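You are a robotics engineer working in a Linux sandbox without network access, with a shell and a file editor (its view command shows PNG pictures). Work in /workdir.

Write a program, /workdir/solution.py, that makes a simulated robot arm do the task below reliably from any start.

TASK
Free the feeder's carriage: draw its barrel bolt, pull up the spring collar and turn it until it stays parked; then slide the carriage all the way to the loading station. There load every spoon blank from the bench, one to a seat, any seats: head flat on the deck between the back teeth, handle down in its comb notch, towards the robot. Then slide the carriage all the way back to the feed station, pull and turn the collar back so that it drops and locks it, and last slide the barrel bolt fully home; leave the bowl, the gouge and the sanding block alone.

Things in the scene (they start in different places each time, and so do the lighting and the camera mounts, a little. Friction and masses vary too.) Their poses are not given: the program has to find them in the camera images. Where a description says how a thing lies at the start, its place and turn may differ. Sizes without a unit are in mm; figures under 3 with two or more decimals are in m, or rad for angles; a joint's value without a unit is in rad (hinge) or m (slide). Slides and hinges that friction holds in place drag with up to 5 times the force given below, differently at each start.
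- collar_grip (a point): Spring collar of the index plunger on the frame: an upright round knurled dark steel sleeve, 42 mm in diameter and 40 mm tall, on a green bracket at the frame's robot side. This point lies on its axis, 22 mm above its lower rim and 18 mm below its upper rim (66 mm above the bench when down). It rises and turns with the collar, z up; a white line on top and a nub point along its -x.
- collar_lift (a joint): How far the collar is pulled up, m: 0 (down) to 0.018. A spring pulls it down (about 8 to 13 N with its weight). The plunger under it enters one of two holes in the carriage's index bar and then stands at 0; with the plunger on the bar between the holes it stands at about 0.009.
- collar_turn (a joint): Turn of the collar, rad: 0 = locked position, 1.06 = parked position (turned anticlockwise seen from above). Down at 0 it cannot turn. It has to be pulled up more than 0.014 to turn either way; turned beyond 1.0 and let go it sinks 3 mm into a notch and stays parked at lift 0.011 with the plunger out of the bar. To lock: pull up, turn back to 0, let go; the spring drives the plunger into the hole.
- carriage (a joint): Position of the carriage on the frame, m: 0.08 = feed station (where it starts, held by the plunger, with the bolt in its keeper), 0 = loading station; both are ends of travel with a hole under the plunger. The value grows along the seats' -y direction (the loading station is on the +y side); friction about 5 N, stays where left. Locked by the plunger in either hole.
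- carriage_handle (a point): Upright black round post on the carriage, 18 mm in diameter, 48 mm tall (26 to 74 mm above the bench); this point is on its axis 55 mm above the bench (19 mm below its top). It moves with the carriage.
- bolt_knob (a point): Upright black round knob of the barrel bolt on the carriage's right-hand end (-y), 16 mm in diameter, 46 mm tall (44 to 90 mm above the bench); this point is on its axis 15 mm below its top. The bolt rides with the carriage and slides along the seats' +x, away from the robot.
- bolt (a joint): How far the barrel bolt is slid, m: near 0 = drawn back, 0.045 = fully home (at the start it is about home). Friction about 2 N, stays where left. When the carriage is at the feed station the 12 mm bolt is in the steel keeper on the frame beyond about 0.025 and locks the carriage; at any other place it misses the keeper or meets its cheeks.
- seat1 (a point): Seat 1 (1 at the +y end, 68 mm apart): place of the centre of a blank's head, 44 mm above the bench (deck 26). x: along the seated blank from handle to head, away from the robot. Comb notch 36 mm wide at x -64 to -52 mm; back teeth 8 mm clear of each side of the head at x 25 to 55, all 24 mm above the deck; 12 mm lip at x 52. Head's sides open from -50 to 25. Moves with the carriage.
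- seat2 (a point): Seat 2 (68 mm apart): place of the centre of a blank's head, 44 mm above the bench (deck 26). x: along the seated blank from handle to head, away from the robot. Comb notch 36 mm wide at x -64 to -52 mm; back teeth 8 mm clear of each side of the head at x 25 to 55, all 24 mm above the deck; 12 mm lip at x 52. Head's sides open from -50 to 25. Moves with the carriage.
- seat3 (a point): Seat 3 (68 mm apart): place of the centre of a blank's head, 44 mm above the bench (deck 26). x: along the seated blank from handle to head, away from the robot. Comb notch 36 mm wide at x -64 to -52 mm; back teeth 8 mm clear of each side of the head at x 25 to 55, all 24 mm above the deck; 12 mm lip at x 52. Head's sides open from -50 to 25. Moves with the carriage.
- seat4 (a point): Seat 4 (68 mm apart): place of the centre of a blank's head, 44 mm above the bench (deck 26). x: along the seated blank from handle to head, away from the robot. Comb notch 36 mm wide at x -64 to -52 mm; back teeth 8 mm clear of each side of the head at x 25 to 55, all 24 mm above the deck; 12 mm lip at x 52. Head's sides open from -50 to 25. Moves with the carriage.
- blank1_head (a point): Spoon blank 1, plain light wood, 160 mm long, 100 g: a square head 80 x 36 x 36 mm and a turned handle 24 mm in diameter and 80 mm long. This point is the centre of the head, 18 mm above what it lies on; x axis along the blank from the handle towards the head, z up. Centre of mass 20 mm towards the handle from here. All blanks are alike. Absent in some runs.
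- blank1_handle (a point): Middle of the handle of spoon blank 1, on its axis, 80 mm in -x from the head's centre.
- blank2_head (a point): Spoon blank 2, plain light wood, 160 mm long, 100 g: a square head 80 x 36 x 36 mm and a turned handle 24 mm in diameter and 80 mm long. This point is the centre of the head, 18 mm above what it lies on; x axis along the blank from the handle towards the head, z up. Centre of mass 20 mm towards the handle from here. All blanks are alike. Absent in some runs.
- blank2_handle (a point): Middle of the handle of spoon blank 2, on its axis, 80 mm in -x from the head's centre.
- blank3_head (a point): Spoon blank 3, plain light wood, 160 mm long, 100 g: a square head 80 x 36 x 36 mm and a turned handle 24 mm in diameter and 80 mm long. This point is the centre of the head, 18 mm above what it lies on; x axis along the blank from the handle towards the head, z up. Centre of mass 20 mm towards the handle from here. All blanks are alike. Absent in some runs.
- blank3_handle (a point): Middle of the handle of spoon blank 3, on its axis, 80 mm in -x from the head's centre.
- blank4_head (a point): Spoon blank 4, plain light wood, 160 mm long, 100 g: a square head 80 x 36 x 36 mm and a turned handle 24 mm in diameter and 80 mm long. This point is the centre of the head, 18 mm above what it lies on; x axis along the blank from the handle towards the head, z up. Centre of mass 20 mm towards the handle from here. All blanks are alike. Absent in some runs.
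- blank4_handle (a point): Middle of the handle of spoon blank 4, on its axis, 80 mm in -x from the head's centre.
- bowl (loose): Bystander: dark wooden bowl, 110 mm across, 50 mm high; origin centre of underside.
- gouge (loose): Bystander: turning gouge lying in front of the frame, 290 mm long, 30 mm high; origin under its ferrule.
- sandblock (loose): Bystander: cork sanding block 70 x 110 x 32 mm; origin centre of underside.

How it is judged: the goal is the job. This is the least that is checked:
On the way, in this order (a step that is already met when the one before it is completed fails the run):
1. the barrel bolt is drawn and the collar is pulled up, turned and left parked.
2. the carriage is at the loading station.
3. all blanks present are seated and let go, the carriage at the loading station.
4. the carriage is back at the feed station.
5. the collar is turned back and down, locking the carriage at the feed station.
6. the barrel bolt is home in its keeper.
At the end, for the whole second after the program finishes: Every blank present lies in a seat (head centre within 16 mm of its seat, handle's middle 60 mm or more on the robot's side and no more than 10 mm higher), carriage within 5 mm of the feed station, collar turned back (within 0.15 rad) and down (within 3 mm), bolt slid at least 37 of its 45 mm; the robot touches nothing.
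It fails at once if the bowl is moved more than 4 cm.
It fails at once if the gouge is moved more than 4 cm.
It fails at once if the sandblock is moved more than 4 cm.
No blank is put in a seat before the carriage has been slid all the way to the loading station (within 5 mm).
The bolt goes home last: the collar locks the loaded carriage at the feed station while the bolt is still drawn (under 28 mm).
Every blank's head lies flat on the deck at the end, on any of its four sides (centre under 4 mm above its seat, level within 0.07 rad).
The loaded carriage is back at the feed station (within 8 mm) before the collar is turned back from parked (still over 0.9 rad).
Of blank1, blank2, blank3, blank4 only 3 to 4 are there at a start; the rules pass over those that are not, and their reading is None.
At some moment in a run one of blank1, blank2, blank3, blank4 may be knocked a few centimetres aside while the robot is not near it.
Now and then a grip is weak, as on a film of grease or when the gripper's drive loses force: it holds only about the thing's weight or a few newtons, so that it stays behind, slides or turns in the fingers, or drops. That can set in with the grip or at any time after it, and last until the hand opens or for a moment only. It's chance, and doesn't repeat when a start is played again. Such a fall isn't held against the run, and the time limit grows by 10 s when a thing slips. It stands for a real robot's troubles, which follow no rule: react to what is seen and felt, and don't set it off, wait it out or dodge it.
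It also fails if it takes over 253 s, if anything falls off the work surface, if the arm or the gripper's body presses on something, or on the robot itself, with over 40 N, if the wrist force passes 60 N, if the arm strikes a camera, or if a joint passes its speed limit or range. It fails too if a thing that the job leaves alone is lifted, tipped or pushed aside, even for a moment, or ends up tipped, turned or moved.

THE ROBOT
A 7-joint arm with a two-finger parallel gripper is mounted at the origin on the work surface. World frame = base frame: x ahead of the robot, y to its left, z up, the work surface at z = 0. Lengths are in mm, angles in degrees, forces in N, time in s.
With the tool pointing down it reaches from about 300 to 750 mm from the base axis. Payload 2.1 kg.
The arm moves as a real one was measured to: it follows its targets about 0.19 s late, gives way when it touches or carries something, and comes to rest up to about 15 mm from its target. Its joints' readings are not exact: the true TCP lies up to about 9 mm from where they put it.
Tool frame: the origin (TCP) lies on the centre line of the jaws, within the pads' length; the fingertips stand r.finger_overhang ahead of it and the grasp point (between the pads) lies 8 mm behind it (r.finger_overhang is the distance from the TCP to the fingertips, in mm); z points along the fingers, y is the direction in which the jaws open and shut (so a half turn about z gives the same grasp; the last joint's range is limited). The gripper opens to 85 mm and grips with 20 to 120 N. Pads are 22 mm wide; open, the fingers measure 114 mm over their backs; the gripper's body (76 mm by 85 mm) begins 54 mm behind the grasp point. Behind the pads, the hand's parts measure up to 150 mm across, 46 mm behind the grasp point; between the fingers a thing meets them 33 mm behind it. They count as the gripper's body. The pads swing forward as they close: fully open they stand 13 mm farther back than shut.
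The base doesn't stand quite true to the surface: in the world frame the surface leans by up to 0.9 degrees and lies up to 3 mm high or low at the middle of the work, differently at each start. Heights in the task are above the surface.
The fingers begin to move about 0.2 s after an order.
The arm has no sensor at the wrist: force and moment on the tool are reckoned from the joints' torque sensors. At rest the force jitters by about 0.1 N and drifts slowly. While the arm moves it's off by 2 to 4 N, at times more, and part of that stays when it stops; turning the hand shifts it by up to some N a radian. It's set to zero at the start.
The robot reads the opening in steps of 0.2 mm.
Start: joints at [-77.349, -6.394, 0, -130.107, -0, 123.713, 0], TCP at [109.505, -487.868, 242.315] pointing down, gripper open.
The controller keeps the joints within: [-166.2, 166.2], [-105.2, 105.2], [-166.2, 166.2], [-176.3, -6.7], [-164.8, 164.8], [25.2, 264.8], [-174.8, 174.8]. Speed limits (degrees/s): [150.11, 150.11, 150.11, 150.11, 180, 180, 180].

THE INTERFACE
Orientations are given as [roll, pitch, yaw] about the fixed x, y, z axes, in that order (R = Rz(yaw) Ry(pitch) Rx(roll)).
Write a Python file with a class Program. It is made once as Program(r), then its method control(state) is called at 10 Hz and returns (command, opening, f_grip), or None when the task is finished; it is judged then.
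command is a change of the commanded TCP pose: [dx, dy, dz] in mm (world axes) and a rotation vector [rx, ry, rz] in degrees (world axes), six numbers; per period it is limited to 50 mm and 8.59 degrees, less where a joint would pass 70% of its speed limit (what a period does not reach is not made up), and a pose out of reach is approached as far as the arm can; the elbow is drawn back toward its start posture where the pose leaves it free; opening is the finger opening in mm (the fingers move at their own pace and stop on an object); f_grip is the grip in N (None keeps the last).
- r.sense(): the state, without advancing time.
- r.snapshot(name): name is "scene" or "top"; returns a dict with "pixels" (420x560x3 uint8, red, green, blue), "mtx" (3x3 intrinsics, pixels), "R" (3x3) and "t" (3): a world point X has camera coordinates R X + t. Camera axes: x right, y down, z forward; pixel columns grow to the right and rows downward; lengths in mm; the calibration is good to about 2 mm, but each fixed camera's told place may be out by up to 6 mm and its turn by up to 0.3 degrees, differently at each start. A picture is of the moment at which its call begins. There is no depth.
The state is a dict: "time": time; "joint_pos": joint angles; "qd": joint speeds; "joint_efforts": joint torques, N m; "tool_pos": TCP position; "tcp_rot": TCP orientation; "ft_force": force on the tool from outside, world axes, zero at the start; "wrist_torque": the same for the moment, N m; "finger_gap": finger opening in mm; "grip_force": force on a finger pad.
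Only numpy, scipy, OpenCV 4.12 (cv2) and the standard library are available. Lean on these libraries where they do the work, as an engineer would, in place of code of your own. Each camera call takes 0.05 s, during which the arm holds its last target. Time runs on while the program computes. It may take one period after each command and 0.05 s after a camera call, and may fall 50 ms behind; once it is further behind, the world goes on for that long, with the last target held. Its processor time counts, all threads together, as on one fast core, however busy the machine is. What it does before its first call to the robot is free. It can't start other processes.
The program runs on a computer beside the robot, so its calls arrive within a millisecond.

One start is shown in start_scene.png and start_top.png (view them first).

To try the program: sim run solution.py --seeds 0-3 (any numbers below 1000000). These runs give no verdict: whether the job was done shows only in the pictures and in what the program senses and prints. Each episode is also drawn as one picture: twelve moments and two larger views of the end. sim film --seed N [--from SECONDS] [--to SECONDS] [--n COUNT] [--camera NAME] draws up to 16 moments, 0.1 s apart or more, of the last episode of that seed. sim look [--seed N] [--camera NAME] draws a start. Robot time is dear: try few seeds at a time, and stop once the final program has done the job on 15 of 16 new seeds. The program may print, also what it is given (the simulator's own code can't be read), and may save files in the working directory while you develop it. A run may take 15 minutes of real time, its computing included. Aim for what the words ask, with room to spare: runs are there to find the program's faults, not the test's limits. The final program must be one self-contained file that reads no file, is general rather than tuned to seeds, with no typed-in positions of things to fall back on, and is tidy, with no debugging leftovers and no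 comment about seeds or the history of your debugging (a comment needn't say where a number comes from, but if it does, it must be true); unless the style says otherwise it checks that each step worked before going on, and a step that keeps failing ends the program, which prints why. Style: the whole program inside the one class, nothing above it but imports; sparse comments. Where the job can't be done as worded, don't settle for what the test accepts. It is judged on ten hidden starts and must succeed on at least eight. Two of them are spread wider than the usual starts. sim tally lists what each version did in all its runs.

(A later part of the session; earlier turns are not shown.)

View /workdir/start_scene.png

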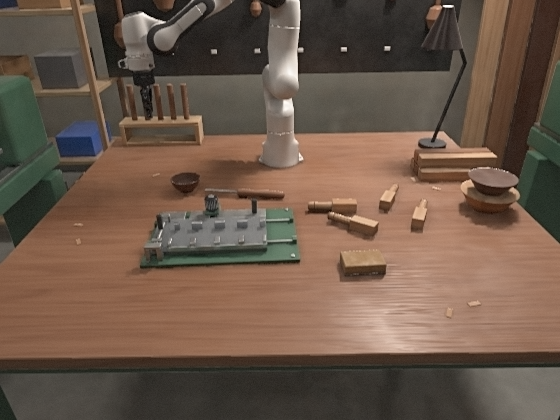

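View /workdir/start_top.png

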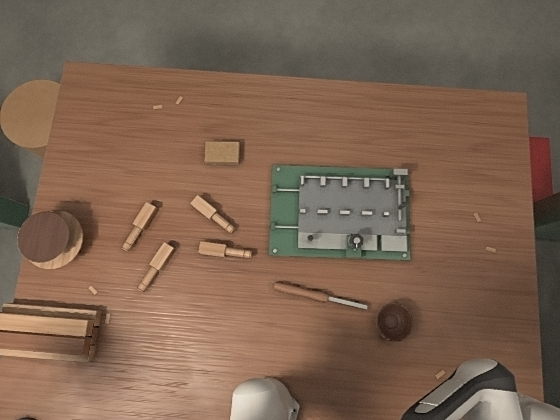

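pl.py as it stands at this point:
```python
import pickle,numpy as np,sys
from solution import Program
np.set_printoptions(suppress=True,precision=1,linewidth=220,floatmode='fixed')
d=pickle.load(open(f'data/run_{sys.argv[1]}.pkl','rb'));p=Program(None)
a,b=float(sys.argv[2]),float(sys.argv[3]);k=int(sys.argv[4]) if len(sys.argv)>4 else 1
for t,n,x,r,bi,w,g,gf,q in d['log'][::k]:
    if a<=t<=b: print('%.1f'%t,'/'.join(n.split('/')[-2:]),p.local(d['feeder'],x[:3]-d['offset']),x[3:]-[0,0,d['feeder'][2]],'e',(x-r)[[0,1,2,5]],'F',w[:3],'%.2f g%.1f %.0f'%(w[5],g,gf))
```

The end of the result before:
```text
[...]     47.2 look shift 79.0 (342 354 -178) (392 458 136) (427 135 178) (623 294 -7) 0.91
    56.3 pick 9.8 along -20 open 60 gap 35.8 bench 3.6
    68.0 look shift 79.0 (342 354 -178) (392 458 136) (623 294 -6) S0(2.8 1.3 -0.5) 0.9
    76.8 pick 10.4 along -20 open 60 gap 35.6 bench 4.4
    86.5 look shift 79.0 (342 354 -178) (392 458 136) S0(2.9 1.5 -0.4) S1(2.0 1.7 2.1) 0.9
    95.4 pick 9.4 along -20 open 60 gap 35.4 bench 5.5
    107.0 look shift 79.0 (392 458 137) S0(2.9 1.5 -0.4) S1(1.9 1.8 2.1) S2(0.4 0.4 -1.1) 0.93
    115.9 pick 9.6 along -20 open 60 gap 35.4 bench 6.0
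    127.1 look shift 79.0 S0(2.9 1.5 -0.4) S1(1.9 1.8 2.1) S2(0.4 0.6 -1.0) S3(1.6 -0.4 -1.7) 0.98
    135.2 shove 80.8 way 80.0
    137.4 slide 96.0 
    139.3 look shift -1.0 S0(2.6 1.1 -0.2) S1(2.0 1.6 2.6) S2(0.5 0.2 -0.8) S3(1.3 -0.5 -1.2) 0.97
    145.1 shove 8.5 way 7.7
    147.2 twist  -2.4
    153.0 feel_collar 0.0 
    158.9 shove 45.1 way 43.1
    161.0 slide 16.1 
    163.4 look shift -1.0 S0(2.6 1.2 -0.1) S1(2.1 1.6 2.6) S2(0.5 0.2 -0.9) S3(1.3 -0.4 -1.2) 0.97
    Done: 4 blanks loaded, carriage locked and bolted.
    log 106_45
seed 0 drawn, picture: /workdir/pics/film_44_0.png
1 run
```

View /workdir/pics/film_44_0.png

```bash
cd /workdir; python3 pl.py 106_45 25.5 35.5 2;echo; python3 pl.py 106_45 38.5 45 2; echo; python3 pl.py 106_45 47 68 2
```

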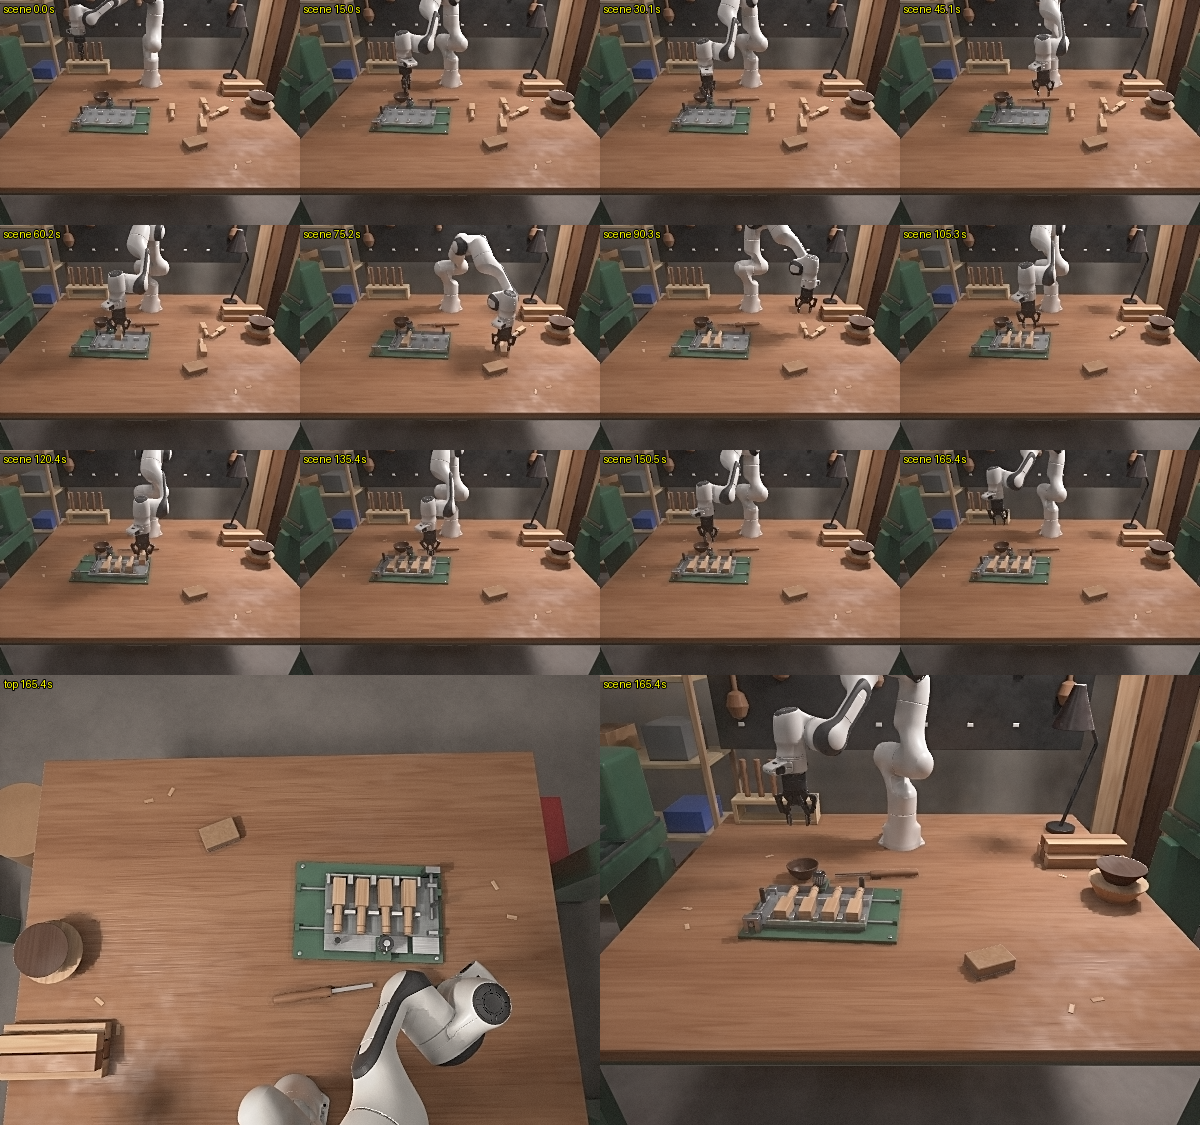

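```text
25.6 take/close [-104.1  -40.0   74.3] [-0.3  0.3  0.0] e [-1.1 -0.5  0.3  0.0] F [-5.0 -2.0  0.6] 0.21 g64.0 0
25.8 take/close [-103.9  -40.1   74.3] [-0.3  0.2  0.0] e [-1.0 -0.6  0.4  0.0] F [-5.2 -2.0  1.0] 0.21 g50.9 0
26.0 take/close [-103.8  -40.0   74.8] [-0.3  0.2  0.0] e [-0.9 -0.5  0.9  0.0] F [-6.0 -1.7  3.8] 0.20 g40.0 73
26.2 set_collar/shove [-103.8  -40.0   74.8] [-0.3  0.1  0.0] e [ 0.0 -0.0 -7.0  0.0] F [-6.1 -1.7  3.1] 0.24 g40.0 73
26.4 set_collar/shove [-103.8  -40.1   74.9] [-0.3  0.1  0.0] e [  0.0  -0.0 -13.9   0.0] F [-5.8 -1.8  0.3] 0.24 g40.0 72
26.6 set_collar/shove [-103.8  -40.1   75.0] [-0.3  0.1 -0.0] e [  0.1  -0.1 -20.8  -0.0] F [-5.5 -2.3 -3.9] 0.25 g40.0 72
26.8 set_collar/shove [-103.7  -40.1   75.1] [-0.3  0.1 -0.0] e [  0.1  -0.1 -27.7  -0.0] F [-5.1 -2.8 -7.9] 0.27 g40.0 72
27.0 set_collar/shove [-103.7  -40.2   76.1] [-0.3  0.1 -0.0] e [  0.1  -0.1 -33.7  -0.0] F [ -4.5  -2.7 -10.0] 0.26 g40.0 72
27.2 set_collar/shove [-103.7  -40.3   81.1] [-0.2  0.1 -0.1] e [  0.1  -0.2 -35.6  -0.1] F [ -4.1  -1.9 -12.4] 0.29 g40.0 72
27.4 set_collar/shove [-103.7  -40.4   86.9] [-0.2  0.1 -0.1] e [  0.1  -0.3 -36.9  -0.1] F [ -4.0  -2.8 -13.3] 0.31 g40.0 72
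27.6 set_collar/shove [-103.7  -40.5   91.9] [-0.1  0.1 -0.1] e [  0.1  -0.5 -38.9  -0.1] F [ -4.9  -2.5 -15.5] 0.37 g40.0 72
27.8 set_collar/shove [-103.7  -40.5   93.5] [-0.1  0.2 -0.1] e [  0.1  -0.5 -44.3  -0.1] F [ -2.0  -4.8 -24.1] 0.35 g39.7 75
28.0 set_collar/twist [-103.8  -40.5   93.6] [-0.0  0.2 -0.1] e [  0.1  -0.5 -44.2  -8.1] F [ -0.8  -6.4 -29.6] 0.34 g39.7 74
28.2 set_collar/twist [-103.8  -40.5   93.6] [-0.0  0.2  3.6] e [  0.0  -0.5 -44.2 -12.4] F [ -0.3  -6.6 -31.2] 0.09 g39.7 74
28.4 set_collar/twist [-103.8  -40.6   93.6] [ 0.0  0.2 10.8] e [  0.1  -0.6 -44.2 -13.2] F [  0.4  -6.9 -31.4] 0.09 g39.7 74
28.6 set_collar/twist [-103.7  -40.7   93.6] [ 0.0  0.2 18.6] e [  0.1  -0.7 -44.2 -13.4] F [  1.3  -7.3 -31.0] 0.06 g39.7 74
28.8 set_collar/twist [-103.6  -40.8   93.6] [ 0.0  0.1 26.6] e [  0.2  -0.8 -44.2 -13.4] F [ -0.8  -7.5 -31.9] 0.19 g39.7 74
29.0 set_collar/twist [-103.6  -40.9   93.6] [ 0.1  0.1 34.6] e [  0.2  -0.9 -44.2 -13.4] F [ -0.0  -9.4 -32.3] 0.18 g39.7 74
29.2 set_collar/twist [-103.5  -40.9   93.6] [ 0.1  0.1 42.6] e [  0.3  -0.9 -44.2 -13.4] F [  0.5 -10.1 -31.8] 0.18 g39.7 74
29.4 set_collar/twist [-103.4  -41.0   93.6] [ 0.1  0.1 50.6] e [  0.4  -1.0 -44.2 -13.4] F [  0.5 -10.5 -31.5] 0.21 g39.7 74
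29.6 set_collar/twist [-103.3  -41.0   93.6] [ 0.1  0.1 58.6] e [  0.5  -1.0 -44.2 -13.4] F [  1.1 -11.1 -32.3] 0.22 g39.7 74
29.8 twist/wait [-103.3  -41.1   93.6] [ 0.2  0.1 63.0] e [  0.5  -1.1 -44.2  -9.0] F [  0.8  -9.4 -29.5] -2.54 g39.7 74
30.0 set_collar/move [-103.4  -41.2   93.6] [ 0.3 -0.0 63.4] e [  0.4  -1.2 -43.5  -8.6] F [  0.8  -8.5 -29.0] -2.81 g39.7 74
30.2 set_collar/move [-103.4  -41.2   93.6] [ 0.3 -0.0 63.4] e [  0.4  -1.2 -37.8  -8.6] F [  0.8  -8.6 -29.1] -2.82 g39.7 74
30.4 set_collar/move [-103.4  -41.2   93.5] [ 0.3 -0.0 63.4] e [  0.4  -1.2 -27.0  -8.6] F [  0.6  -8.3 -25.5] -2.81 g39.7 75
30.6 set_collar/move [-103.5  -41.1   93.3] [ 0.3  0.0 63.4] e [  0.3  -1.1 -15.6  -8.6] F [ -0.1  -7.9 -19.2] -2.80 g39.7 75
30.8 set_collar/move [-103.6  -41.1   93.0] [ 0.3  0.0 63.4] e [ 0.2 -1.1 -4.4 -8.6] F [ -0.5  -7.5 -13.8] -2.81 g39.7 76
31.0 set_collar/move [-103.5  -41.1   87.7] [ 0.4  0.1 63.4] e [ 0.3 -1.1 -0.7 -8.6] F [ -1.1  -7.6 -12.7] -2.76 g39.7 76
31.2 set_collar/move [-103.4  -41.1   85.2] [ 0.4  0.1 63.4] e [ 0.4 -1.1 -0.5 -8.6] F [-6.5 -4.1  0.7] -2.74 g39.7 78
31.4 set_collar/wait [-103.4  -41.1   85.2] [ 0.4  0.1 63.4] e [ 0.4 -1.1 -0.6 -8.6] F [-6.0 -4.4  1.0] -2.74 g39.7 78
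31.6 let_go/wait [-103.4  -41.1   85.2] [ 0.4  0.1 63.4] e [ 0.4 -1.1 -0.6 -8.6] F [-6.1 -4.4  0.9] -2.74 g39.7 78
31.8 let_go/wait [-103.4  -41.1   85.2] [ 0.4  0.1 63.4] e [ 0.4 -1.1 -0.6 -8.6] F [-6.1 -4.3  0.9] -2.74 g39.7 78
32.0 rise/move [-103.2  -40.1   84.8] [ 0.4  0.1 69.0] e [ 0.7 -0.1 -2.4 -3.0] F [-4.5 -6.5  0.4] 0.41 g64.0 0
32.2 rise/move [-102.9  -39.8   84.8] [ 0.4  0.1 71.1] e [  0.9   0.2 -14.7  -0.9] F [-5.0 -7.2 -0.2] 0.44 g64.0 0
32.4 rise/move [-101.5  -40.3   87.7] [ 0.2 -0.2 72.0] e [  2.3  -0.4 -33.6   0.0] F [-4.7 -7.0 -2.0] 0.41 g64.0 0
32.6 rise/move [-98.2 -42.0 104.0] [-0.3 -1.0 72.0] e [  5.5  -2.3 -29.6   0.0] F [-4.3 -7.9 -0.7] 0.41 g64.0 0
32.8 feel_collar/move [-99.3 -41.2 126.6] [-0.3 -1.1 72.1] e [ 4.4 -1.5 -7.5  0.1] F [-5.5 -7.0 -0.2] 0.42 g64.0 0
33.0 feel_collar/move [-101.6  -40.0  136.6] [-0.3 -0.9 72.1] e [ 1.6 -0.4  7.2  0.1] F [-4.5 -6.7 -0.1] 0.37 g64.0 0
33.2 feel_collar/move [-103.4  -39.4  135.4] [-0.1 -0.5 72.3] e [-0.4  0.1  8.8  0.3] F [-4.0 -7.6 -0.2] 0.40 g35.8 0
33.4 feel_collar/wait [-105.0  -38.7  131.0] [ 0.1 -0.1 72.3] e [-1.9  0.9  4.4  0.3] F [-3.7 -7.5  0.2] 0.40 g5.8 0
33.6 feel_collar/touch [-106.4  -38.0  127.3] [ 0.3  0.3 72.4] e [-3.3  1.7  6.3  0.4] F [-4.2 -7.0 -0.7] 0.42 g0.0 0
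33.8 feel_collar/touch [-107.4  -37.5  124.6] [ 0.5  0.6 72.4] e [-4.2  2.2  9.3  0.4] F [-3.9 -7.4  0.6] 0.42 g0.0 0
34.0 feel_collar/touch [-107.1  -37.8  120.1] [ 0.5  0.7 72.4] e [-3.9  2.0 10.3  0.4] F [-4.2 -7.5  0.2] 0.44 g0.0 0
34.2 feel_collar/touch [-104.9  -39.1  114.3] [ 0.2  0.4 72.3] e [-1.9  0.5 10.1  0.3] F [-4.5 -7.3  0.2] 0.44 g0.0 0
34.4 feel_collar/touch [-103.5  -40.0  109.3] [ 0.1  0.2 72.1] e [-0.5 -0.4 10.7  0.1] F [-8.1 -4.9  6.6] 0.44 g-0.0 3
34.6 rise/move [-103.6  -39.9  109.3] [ 0.1  0.2 72.0] e [-0.6 -0.4  1.0  0.0] F [-7.1 -5.2  8.1] 0.44 g-0.0 4
34.8 rise/move [-103.6  -39.9  109.2] [ 0.1  0.2 72.0] e [-0.6 -0.4 -6.9 -0.0] F [-7.4 -5.2  8.3] 0.44 g-0.0 4
35.0 rise/move [-103.5  -39.9  109.4] [ 0.1  0.2 72.0] e [ -0.6  -0.4 -14.7  -0.0] F [-7.2 -5.1  6.1] 0.42 g-0.0 3
35.2 rise/wait [-102.6  -40.4  110.2] [ 0.0  0.1 72.0] e [  0.3  -1.0 -14.8  -0.0] F [-4.3 -7.5  0.1] 0.42 g0.0 0
35.4 take/move [-99.5 -42.0 114.4] [-0.3 -0.4 72.0] e [  3.0  -4.2 -10.7   0.8] F [-5.0 -7.4 -1.6] 0.42 g0.0 0

38.6 take/move [-99.5  96.8  65.6] [ 0.5  0.1 -0.2] e [-1.3  1.9  9.6 -0.2] F [-5.4 -1.1 -0.8] 0.24 g56.1 0
38.8 take/wait [-99.4  97.1  57.4] [ 0.6  0.0 -0.3] e [-1.3  2.1  1.5 -0.3] F [-5.3 -2.6 -0.5] 0.22 g56.1 0
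39.0 settle/wait [-98.8  96.8  56.7] [ 0.5 -0.1 -0.3] e [-0.7  1.9  0.8 -0.3] F [-5.0 -1.6  0.1] 0.22 g56.1 0
39.2 take/close [-98.6  96.1  56.8] [ 0.2 -0.1 -0.2] e [-0.5  1.1  0.9 -0.2] F [-5.7 -0.9 -0.0] 0.26 g56.1 0
39.4 take/close [-98.6  95.7  56.8] [ 0.1 -0.1 -0.1] e [-0.5  0.8  0.9 -0.1] F [-5.3 -1.0 -0.1] 0.24 g42.8 0
39.6 take/close [-98.5  96.2  57.1] [ 0.1 -0.1 -0.0] e [-0.4  1.2  1.2 -0.0] F [-7.2  0.6 -4.3] 0.22 g16.4 61
39.8 slide/shove [-98.5  96.2  57.0] [ 0.0 -0.1 -0.1] e [-0.3 -4.5  0.0 -0.1] F [-7.4  0.1  3.7] 0.21 g16.4 62
40.0 slide/shove [-98.5  96.3  57.0] [ 0.0 -0.1 -0.2] e [ -0.8 -13.4  -0.0  -0.2] F [-8.2 -3.1  3.5] 0.25 g16.4 62
40.2 slide/shove [-98.5  96.5  57.0] [-0.1 -0.0 -0.3] e [ -1.3 -22.2  -0.0  -0.3] F [-9.4 -7.7  3.9] 0.30 g16.4 62
40.4 slide/shove [-98.4  96.6  57.0] [-0.4  0.1 -0.5] e [ -1.9 -31.0  -0.0  -0.5] F [-10.8 -11.2   4.6] 0.36 g16.4 62
40.6 slide/shove [-98.4  97.8  57.0] [-0.5  0.1 -0.6] e [ -2.3 -38.9  -0.0  -0.6] F [-11.4 -13.1   5.5] 0.39 g16.4 63
40.8 slide/shove [-98.4 104.7  57.1] [-0.6  0.2 -0.7] e [ -2.4 -40.9   0.0  -0.7] F [-11.8 -14.3   4.4] 0.39 g16.4 63
41.0 slide/shove [-98.3 114.2  57.2] [-0.6  0.2 -0.7] e [ -2.3 -40.4   0.1  -0.7] F [-11.3 -14.3   4.8] 0.36 g16.4 63
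41.2 slide/shove [-98.3 123.0  57.3] [-0.6  0.3 -0.7] e [ -2.3 -40.6   0.2  -0.7] F [-10.6 -14.5   4.3] 0.34 g16.4 63
41.4 slide/shove [-98.2 131.5  57.3] [-0.7  0.3 -0.7] e [ -2.3 -41.2   0.3  -0.7] F [-11.0 -14.0   4.9] 0.38 g16.4 63
41.6 slide/shove [-98.2 139.9  57.4] [-0.7  0.4 -0.7] e [ -2.3 -41.7   0.4  -0.7] F [-11.4 -14.6   4.4] 0.39 g16.4 63
41.8 slide/shove [-98.2 148.7  57.5] [-0.7  0.4 -0.7] e [ -2.3 -41.9   0.4  -0.7] F [-11.5 -15.3   5.0] 0.37 g16.4 63
42.0 slide/shove [-98.1 157.9  57.6] [-0.7  0.4 -0.7] e [ -2.2 -41.8   0.5  -0.7] F [-11.8 -15.1   4.7] 0.38 g16.4 63
42.2 slide/shove [-98.1 167.0  57.6] [-0.7  0.4 -0.7] e [ -2.2 -41.7   0.6  -0.7] F [-11.1 -14.9   5.1] 0.35 g16.4 63
42.4 slide/shove [-98.0 176.1  57.7] [-0.7  0.4 -0.7] e [ -2.1 -41.6   0.7  -0.7] F [-11.3 -14.7   6.4] 0.36 g16.4 63
42.6 slide/shove [-98.0 177.3  57.7] [-1.0  0.4 -0.9] e [ -2.6 -49.3   0.7  -0.9] F [-10.9 -21.8   4.8] 0.41 g16.4 64
42.8 slide/move [-98.0 177.5  57.7] [-1.2  0.4 -1.1] e [ -2.9 -52.4   0.7  -1.1] F [-10.8 -26.4   4.9] 0.46 g16.4 64
43.0 slide/move [-98.0 177.6  57.7] [-1.4  0.4 -1.2] e [ -2.8 -41.6   0.5  -1.2] F [-11.3 -27.0   5.0] 0.49 g16.4 65
43.2 slide/move [-98.0 177.3  57.7] [-1.4  0.4 -1.2] e [ -1.9 -21.6   0.3  -1.2] F [-11.3 -20.8   6.1] 0.48 g16.4 65
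43.4 slide/move [-98.0 177.0  57.8] [-1.4  0.4 -1.1] e [-0.6 -5.3  0.1 -1.1] F [-11.5 -10.5   6.6] 0.40 g16.4 65
43.6 slide/move [-98.0 176.7  57.8] [-1.1  0.4 -0.8] e [-0.1 -0.8  0.0 -0.8] F [-10.9  -3.3   6.5] 0.33 g16.4 64
43.8 let_go/wait [-98.1 176.6  57.8] [-0.9  0.4 -0.6] e [-0.1 -0.9  0.0 -0.6] F [-10.6  -1.3   5.9] 0.31 g16.4 63
44.0 let_go/wait [-97.8 176.2  57.7] [-0.9  0.3 -0.6] e [ 0.1 -1.4 -0.1 -0.6] F [-5.3 -2.9  0.3] 0.20 g29.6 0
44.2 rise/move [-97.3 175.4  57.8] [-0.9  0.2 -0.7] e [ 0.5 -2.2 -1.7 -0.7] F [-5.6 -2.4 -0.6] 0.21 g49.9 0
44.4 rise/move [-97.3 175.6  57.8] [-0.8  0.2 -0.5] e [  0.6  -1.9 -17.1  -0.5] F [-5.5 -2.2 -0.9] 0.20 g50.1 0
44.6 rise/move [-95.6 176.2  60.4] [-0.4 -0.2 -0.2] e [  2.3  -1.5 -43.7  -0.2] F [-5.9 -2.4 -1.4] 0.24 g50.1 0
44.8 rise/move [-91.7 175.7  79.8] [-0.4 -0.7 -0.1] e [  6.2  -2.2 -48.3  -0.1] F [-5.1 -1.7 -2.1] 0.21 g50.1 0

47.0 step_back/wait [-244.0 -126.7  185.1] [ 0.7 -0.2 -0.8] e [ 3.6  4.6 -3.4 -0.8] F [-5.9 -1.7 -0.7] 0.21 g50.1 0
47.2 pick/move [-244.9 -127.4  187.0] [ 0.5 -0.2 -0.3] e [ 0.7  2.6 -1.2 -1.2] F [-5.7 -1.4 -0.5] 0.25 g50.1 0
48.2 pick/move [-242.4 -125.6  187.9] [ 0.2 -0.0  0.6] e [-14.2  -9.1   1.9  -7.8] F [-6.2 -2.7 -0.5] 0.24 g50.1 0
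48.4 pick/move [-237.8 -121.5  188.5] [0.0 0.1 5.0] e [-40.4 -33.0   6.7 -17.7] F [-6.3 -2.5 -0.3] 0.26 g60.0 0
48.6 pick/move [-218.6 -102.6  188.6] [-0.4  0.6 16.0] e [-50.2 -47.6  11.2 -21.8] F [-6.3 -4.0  0.2] 0.28 g60.0 0
48.8 pick/move [-190.8  -67.5  183.9] [-0.2  1.1 30.1] e [-47.0 -49.7  11.1 -22.7] F [-5.8 -4.6 -0.5] 0.36 g60.0 0
49.0 pick/move [-165.7  -29.9  178.0] [ 0.1  1.4 44.9] e [-42.8 -51.6   9.6 -23.1] F [-5.4 -5.8  0.5] 0.41 g60.0 0
49.2 pick/move [-143.3    6.6  173.0] [ 0.1  1.3 59.8] e [-37.6 -56.8   9.0 -23.3] F [-5.2 -7.3  0.1] 0.46 g60.0 0
49.4 pick/move [-124.2   45.2  168.2] [ 0.1  1.1 74.7] e [-31.5 -61.5   8.7 -23.5] F [-3.7 -8.1 -1.1] 0.46 g60.0 0
49.6 pick/move [-108.9   86.2  163.4] [-0.0  1.0 89.7] e [-24.8 -65.1   8.4 -23.7] F [-3.3 -8.3 -0.2] 0.48 g60.0 0
49.8 pick/move [-97.8 128.8 158.7] [ -0.1   0.9 104.7] e [-17.9 -67.8   8.1 -23.8] F [-1.7 -9.3 -0.8] 0.49 g60.0 0
50.0 pick/move [-91.1 172.4 154.0] [ -0.2   0.7 119.7] e [-10.9 -69.9   7.8 -23.9] F [-1.3 -8.6  0.1] 0.41 g60.0 0
50.2 pick/move [-88.9 216.6 149.3] [ -0.3   0.6 134.7] e [ -3.7 -71.2   7.6 -23.9] F [-0.4 -9.2 -1.3] 0.41 g60.0 0
50.4 pick/move [-91.1 261.1 144.7] [ -0.4   0.5 149.8] e [  2.9 -69.2   7.2 -23.1] F [ 1.4 -8.0 -0.7] 0.34 g60.0 0
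50.6 pick/move [-97.7 304.5 140.1] [ -0.5   0.4 164.4] e [  3.9 -47.7   4.9 -16.0] F [ 2.3 -7.4 -0.1] 0.32 g60.0 0
50.8 settle/wait [-105.6  336.6  136.6] [ -0.5   0.3 175.0] e [ -1.2 -17.7   1.6  -6.3] F [ 2.8 -6.0 -0.3] 0.30 g60.0 0
51.1 settle/wait [-107.6  345.6  135.4] [ -0.4   0.2 179.3] e [-2.7 -8.5  0.4 -2.0] F [ 2.7 -7.1 -0.4] 0.24 g60.0 0
51.3 settle/wait [-106.8  346.5  135.2] [ -0.3   0.0 180.1] e [-1.9 -7.7  0.2 -1.2] F [ 2.2 -6.1 -0.6] 0.19 g60.0 0
51.5 settle/wait [-107.2  350.5  134.7] [ -0.2  -0.0 180.9] e [-2.0 -3.7 -0.3 -0.4] F [ 2.8 -5.7 -0.3] 0.22 g60.0 0
51.7 pick/move [-106.5  353.4  134.8] [ -0.1  -0.0 181.2] e [-1.1 -0.9  1.4 -0.1] F [ 3.2 -6.6 -0.4] 0.26 g60.0 0
51.9 pick/move [-105.5  353.7  134.6] [ -0.0  -0.0 181.3] e [-0.1 -0.6 15.3 -0.1] F [ 3.0 -6.8 -0.5] 0.24 g60.0 0
52.1 pick/move [-104.2  354.6  129.2] [  0.1  -0.1 181.3] e [ 1.3  0.2 36.7 -0.0] F [ 2.5 -6.1 -0.8] 0.21 g60.0 0
52.3 pick/move [-102.6  356.8  109.8] [  0.5  -0.1 181.3] e [ 3.0  2.3 44.0 -0.0] F [ 2.8 -6.2 -0.1] 0.22 g60.0 0
52.5 pick/move [-104.2  357.4   79.7] [  0.9   0.3 181.2] e [ 1.4  3.0 28.2 -0.1] F [ 3.8 -6.6 -0.0] 0.29 g60.0 0
52.7 pick/touch [-105.5  356.6   55.9] [  0.9   0.6 181.4] e [0.0 2.2 8.7 0.0] F [ 4.0 -6.6 -1.5] 0.29 g60.0 0
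52.9 pick/touch [-105.2  355.2   48.1] [  0.6   0.5 181.8] e [0.3 0.8 6.5 0.5] F [ 3.0 -5.6  0.2] 0.23 g60.0 0
53.1 pick/touch [-103.4  355.1   46.3] [  0.3   0.0 181.7] e [ 2.0  0.6 10.3  0.4] F [ 2.6 -5.3  0.5] 0.19 g60.0 0
53.3 pick/touch [-104.2  355.2   41.5] [  0.1  -0.0 181.5] e [ 1.3  0.8 11.1  0.2] F [ 3.9 -5.9  0.6] 0.27 g60.0 0
53.5 pick/touch [-105.2  354.6   35.5] [  0.0   0.0 181.4] e [ 0.3  0.3 10.7  0.1] F [ 2.0 -5.3  0.9] 0.18 g60.0 0
53.7 pick/touch [-105.4  354.1   29.8] [  0.0  -0.0 181.3] e [-0.0 -0.2 10.6  0.0] F [ 2.8 -7.0 -0.9] 0.24 g60.0 0
53.9 pick/touch [-105.9  354.0   24.2] [  0.0  -0.0 181.3] e [-0.5 -0.2 10.6  0.0] F [ 2.3 -6.6  0.5] 0.22 g60.0 0
54.1 pick/touch [-106.5  354.0   18.6] [  0.0  -0.0 181.3] e [-1.1 -0.2 10.6 -0.0] F [ 3.1 -5.9  0.9] 0.24 g60.0 0
54.3 pick/touch [-107.2  353.8   13.1] [  0.0  -0.0 181.3] e [-1.8 -0.5 10.7 -0.0] F [ 2.7 -6.2  1.1] 0.22 g60.0 0
54.5 pick/touch [-107.8  353.5    7.6] [  0.0  -0.0 181.3] e [-2.5 -0.7 10.8 -0.0] F [ 2.9 -4.9  0.7] 0.21 g60.0 0
54.7 pick/close [-107.7  353.6    7.4] [ -0.0  -0.1 181.4] e [-2.3 -0.6 -4.0  0.1] F [-1.6 -7.0  9.4] 0.37 g60.0 5
54.9 pick/close [-107.3  353.7    7.6] [ -0.1  -0.1 181.4] e [-2.0 -0.5 -3.7  0.1] F [ 2.1 -5.4 -0.1] 0.19 g60.0 0
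55.1 pick/close [-103.5  361.1   11.9] [  0.1  -0.8 181.8] e [2.4 6.7 0.5 0.5] F [ 3.3 -5.2 -0.5] 0.20 g35.4 50
55.3 rise/move [-102.0  357.4   11.8] [  0.0  -0.8 181.4] e [ 3.7  2.8 -1.1  0.1] F [ 2.9 -4.9 -1.5] 0.20 g35.6 37
55.5 rise/move [-101.5  356.0   11.7] [ -0.0  -0.8 181.3] e [  4.0   1.4 -15.1  -0.1] F [ 3.2 -4.6 -1.3] 0.21 g35.8 18
55.7 rise/move [-102.7  355.4   12.5] [ -0.1  -0.5 181.2] e [  2.8   0.9 -40.5  -0.1] F [ 3.1 -6.2 -1.6] 0.24 g35.8 17
55.9 rise/move [-102.6  354.3   28.3] [ -0.5  -0.0 181.2] e [  2.8  -0.2 -51.0  -0.1] F [ 2.6 -5.7 -3.2] 0.22 g35.8 17
56.1 rise/move [-99.9 353.7  60.9] [ -0.6  -0.2 180.9] e [  5.5  -0.9 -32.3  -0.4] F [ 2.8 -5.7 -1.4] 0.22 g35.8 17
56.3 seat/move [-99.1 353.4  88.8] [ -0.5  -0.5 180.9] e [ 5.6 -0.9 -5.9  0.4] F [ 3.1 -5.8 -1.6] 0.24 g35.8 17
56.5 seat/move [-100.7  353.1   96.9] [ -0.3  -0.4 180.7] e [-1.9  3.5  2.1  7.8] F [ 3.2 -6.3 -1.0] 0.25 g35.8 17
56.7 seat/move [-103.8  352.4   94.8] [  0.1   0.0 177.3] e [-15.9  11.8   0.0  18.7] F [ 2.4 -5.0 -1.5] 0.24 g35.8 17
56.9 seat/move [-100.1  345.8   95.5] [  0.1  -0.1 166.4] e [-23.9  14.8   0.7  22.8] F [ 1.0 -6.8 -1.0] 0.25 g35.8 17
57.1 seat/move [-87.9 336.4  97.5] [  0.1  -0.4 152.4] e [-23.6  15.0   2.8  24.0] F [ 1.2 -7.2 -2.0] 0.30 g35.8 17
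57.3 seat/move [-73.4 327.2  97.1] [  0.1  -0.4 137.6] e [-20.6  15.6   2.4  24.3] F [ 0.0 -7.7 -1.4] 0.31 g35.8 17
57.5 seat/move [-59.9 318.2  95.3] [  0.1  -0.2 122.5] e [-18.3  17.2   0.5  24.3] F [-1.2 -7.5 -1.2] 0.34 g35.8 17
57.7 seat/move [-47.4 308.3  94.3] [  0.0  -0.2 107.4] e [-17.0  18.3  -0.4  24.3] F [-2.5 -7.7 -0.8] 0.39 g35.8 17
57.9 seat/move [-35.7 297.3  94.6] [-0.0 -0.1 92.2] e [-16.1  19.0  -0.1  24.3] F [-3.8 -8.1 -1.2] 0.44 g35.8 18
58.1 seat/move [-24.7 286.0  95.1] [-0.0 -0.2 77.1] e [-15.7  19.7   0.3  24.2] F [-4.6 -6.7 -1.3] 0.40 g35.8 18
58.3 seat/move [-14.2 274.2  95.1] [-0.1 -0.1 62.0] e [-15.4  20.6   0.4  24.2] F [-6.2 -6.7 -0.6] 0.45 g35.8 18
58.5 seat/move [ -3.8 262.0  95.0] [-0.1 -0.1 46.9] e [-15.0  21.5   0.2  24.2] F [-6.4 -4.5 -0.7] 0.40 g35.8 18
58.7 seat/move [  6.3 249.4  94.8] [-0.1 -0.1 31.8] e [-14.1  21.6   0.1  23.4] F [-6.0 -4.1 -0.7] 0.34 g35.8 18
58.9 seat/move [ 16.0 236.6  94.8] [-0.2 -0.0 17.1] e [-9.5 15.5  0.0 16.3] F [-6.8 -2.7 -1.6] 0.34 g35.8 18
59.1 seat/move [ 23.5 226.6  94.3] [-0.3  0.0  6.6] e [-3.5  8.2 -0.4  6.6] F [-5.3 -2.4 -1.5] 0.25 g35.8 18
59.3 seat/move [ 26.7 221.4  93.8] [-0.3  0.1  2.3] e [-3.8 25.0 -0.9  2.3] F [-5.8 -0.9 -1.1] 0.25 g35.8 18
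59.5 seat/move [ 29.2 209.2  94.5] [-0.3  0.1  0.5] e [-5.6 55.1 -0.3  0.5] F [-4.9  0.6 -1.6] 0.22 g35.8 18
59.7 seat/move [ 34.5 175.2  95.7] [-0.4  0.1 -1.0] e [-2.7 66.6  0.9 -1.0] F [-3.8 -0.1 -1.4] 0.17 g35.8 18
59.9 seat/move [ 38.5 127.7  95.9] [-0.5  0.1 -1.2] e [ 1.7 65.3  1.1 -1.2] F [-5.4 -2.0 -0.7] 0.23 g35.8 18
60.1 seat/move [38.9 81.2 95.4] [-0.5  0.3 -1.2] e [ 6.4 65.4  0.7 -1.2] F [-5.1 -1.3 -1.6] 0.23 g35.8 18
60.3 seat/move [36.1 36.8 95.1] [-0.5  0.4 -1.0] e [ 9.1 57.4  0.4 -1.0] F [-5.4 -1.2 -1.2] 0.25 g35.8 18
60.5 seat/move [30.5 -4.4 94.9] [-0.4  0.4 -0.8] e [ 3.7 26.9  0.2 -0.8] F [-4.8 -1.8 -1.4] 0.20 g35.8 18
60.7 seat/move [ 27.0 -25.8  94.4] [-0.2  0.4 -0.7] e [-1.1  5.8  4.3 -0.7] F [-6.0 -2.8 -0.3] 0.23 g35.8 18
60.9 seat/move [ 28.9 -23.9  92.6] [ 0.2  0.3 -0.4] e [ 0.9  7.6 14.2 -0.4] F [-5.1 -2.8 -1.0] 0.22 g35.8 18
61.1 seat/move [ 28.0 -21.0  85.4] [ 0.7  0.7 -0.0] e [ 0.2 10.5 11.6 -0.0] F [-5.1 -2.5 -1.2] 0.22 g35.8 18
61.3 settle/wait [ 25.7 -25.9  76.5] [ 1.0  0.9 -0.2] e [-2.4  5.8  2.7 -0.2] F [-4.8 -1.6 -1.0] 0.22 g35.8 18
61.5 settle/wait [ 27.5 -29.8  73.7] [ 0.9  0.4 -0.3] e [-0.9  1.8 -0.0 -0.3] F [-6.4 -1.2 -0.8] 0.31 g35.8 18
61.7 settle/wait [ 29.7 -30.0  74.1] [0.6 0.0 0.1] e [1.3 1.5 0.3 0.1] F [-6.2 -1.3 -2.0] 0.30 g35.8 18
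61.9 settle/wait [ 30.3 -30.5  74.1] [ 0.3 -0.0  0.5] e [1.8 0.9 0.4 0.5] F [-5.0 -0.4 -2.1] 0.24 g35.8 18
62.1 settle/wait [ 30.1 -32.0  74.0] [ 0.2 -0.0  0.7] e [ 1.5 -0.6  0.3  0.7] F [-4.5 -0.9 -1.2] 0.20 g35.8 18
62.3 settle/wait [ 29.9 -32.7  73.9] [ 0.1 -0.0  0.5] e [ 1.4 -1.3  0.1  0.5] F [-5.6 -1.1 -1.2] 0.27 g35.8 18
62.5 settle/wait [ 30.3 -32.2  73.7] [0.0 0.0 0.2] e [ 1.7 -0.8 -0.0  0.2] F [-6.0 -1.6 -0.9] 0.26 g35.8 18
62.7 seat/touch [ 30.4 -31.9  73.6] [0.0 0.0 0.1] e [ 1.9 -0.6  2.6  0.1] F [-6.1 -1.8 -1.0] 0.26 g35.8 18
62.9 seat/touch [ 30.0 -32.2  72.9] [-0.0 -0.0  0.0] e [ 1.5 -0.8  7.6  0.0] F [-5.8 -1.6 -1.4] 0.26 g35.8 18
63.1 seat/touch [ 28.3 -31.7  69.6] [-0.0 -0.0 -0.0] e [-0.2 -0.2  9.8 -0.0] F [-5.4 -2.2  0.7] 0.21 g35.8 18
63.3 seat/touch [ 27.5 -31.1  64.1] [-0.0  0.0 -0.0] e [-0.9  0.4 10.0 -0.0] F [-4.8 -1.8 -1.0] 0.20 g35.8 18
63.5 seat/touch [ 27.5 -31.0  58.1] [-0.0  0.0  0.0] e [-0.9  0.5  9.6  0.0] F [-5.4 -1.8 -0.7] 0.22 g35.8 18
63.7 seat/touch [ 27.4 -31.1  52.3] [-0.0  0.0 -0.0] e [-1.1  0.4  9.4 -0.0] F [-5.0 -2.8 -0.5] 0.20 g35.8 18
63.9 seat/touch [ 27.3 -31.2  46.8] [-0.0  0.0 -0.0] e [-1.2  0.4  9.5 -0.0] F [-4.9 -1.8 -1.0] 0.20 g35.8 18
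64.1 seat/touch [ 27.1 -31.1  41.2] [-0.0  0.0 -0.0] e [-1.3  0.5  9.5 -0.0] F [-5.4 -2.0 -0.1] 0.22 g35.8 18
64.3 seat/touch [ 26.9 -30.9  35.6] [-0.0  0.0  0.0] e [-1.6  0.7  9.5  0.0] F [-6.0 -2.3 -0.1] 0.25 g35.8 18
64.5 seat/touch [ 28.3 -31.6  34.2] [-0.2 -0.2  0.0] e [-0.2 -0.1 13.6  0.0] F [-5.9 -2.1  6.0] 0.22 g35.8 21
64.7 let_go/wait [ 29.4 -32.1  34.2] [-0.2 -0.4  0.0] e [ 0.8 -0.7  0.0  0.0] F [-5.9 -1.9  3.9] 0.23 g35.8 20
64.9 rise/move [ 29.8 -32.0  34.4] [-0.2 -0.4  0.0] e [ 1.3 -0.6 -1.4  0.0] F [-5.7 -1.9  0.3] 0.24 g47.6 0
65.1 rise/move [ 30.0 -31.8  34.4] [-0.2 -0.4  0.0] e [  1.5  -0.4 -15.7   0.0] F [-5.7 -2.2 -0.1] 0.24 g48.0 0
65.3 rise/move [ 32.2 -32.9  36.8] [-0.3 -0.6  0.0] e [  3.6  -1.6 -40.5   0.0] F [-5.5 -1.0 -1.5] 0.24 g48.0 0
65.5 rise/move [ 34.8 -33.8  54.2] [-0.2 -0.4  0.0] e [  6.1  -2.7 -52.0   0.0] F [-5.0 -2.1 -1.2] 0.21 g48.0 0
65.7 rise/move [ 35.4 -33.7  87.6] [-0.0 -0.4  0.0] e [  6.7  -2.7 -40.9   0.0] F [-5.5 -1.9 -0.6] 0.25 g48.0 0
65.9 rise/move [ 33.4 -32.8 119.2] [ 0.0 -0.5  0.0] e [  4.8  -1.6 -15.8   0.0] F [-4.4 -2.8 -0.0] 0.17 g48.0 0
66.1 rise/move [ 31.5 -32.2 134.3] [ 0.0 -0.4  0.0] e [ 2.9 -0.9 -0.7  0.0] F [-4.8 -2.5 -0.6] 0.19 g48.0 0
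66.3 rise/move [ 29.8 -31.9 134.2] [ 0.1 -0.1  0.0] e [ 1.3 -0.5 -0.8  0.0] F [-4.6 -2.2 -0.1] 0.18 g48.0 0
66.5 step_back/move [ 29.1 -31.6 133.6] [0.0 0.0 0.0] e [ 4.5  2.3 -2.1  0.0] F [-4.4 -2.1  0.4] 0.18 g48.0 0
66.7 step_back/move [ 28.5 -32.6 133.5] [ 0.0  0.1 -0.1] e [38.9 22.0 -8.9 -0.1] F [-3.6 -2.3  0.1] 0.16 g48.0 0
66.9 step_back/move [ 14.3 -44.5 133.5] [ 0.1  0.5 -0.7] e [ 91.4  41.5 -21.5  -0.7] F [-2.9  0.4 -1.2] 0.20 g48.0 0
67.1 step_back/move [-35.7 -81.7 143.2] [ 0.3  1.1 -1.0] e [110.7  27.9 -25.2  -1.0] F [-2.8 -1.3 -0.5] 0.19 g48.0 0
67.3 step_back/move [-109.2 -120.9  161.2] [ 0.3  1.3 -1.4] e [100.9   1.7 -19.9  -1.4] F [-4.9 -2.5 -0.1] 0.20 g48.0 0
67.5 step_back/move [-180.8 -138.7  177.2] [ 0.2  1.0 -1.4] e [ 62.2 -11.2 -10.5  -1.4] F [-6.3 -2.3 -0.0] 0.24 g48.0 0
67.7 step_back/wait [-230.9 -138.6  187.9] [ 0.1  0.4 -1.3] e [15.9 -8.0 -0.6 -1.3] F [-4.4 -2.8 -0.3] 0.09 g48.0 0
67.9 step_back/wait [-246.3 -129.8  191.6] [ 0.1 -0.1 -0.8] e [ 1.1  1.7  3.1 -0.8] F [-5.3 -2.3  0.5] 0.18 g48.0 0
```

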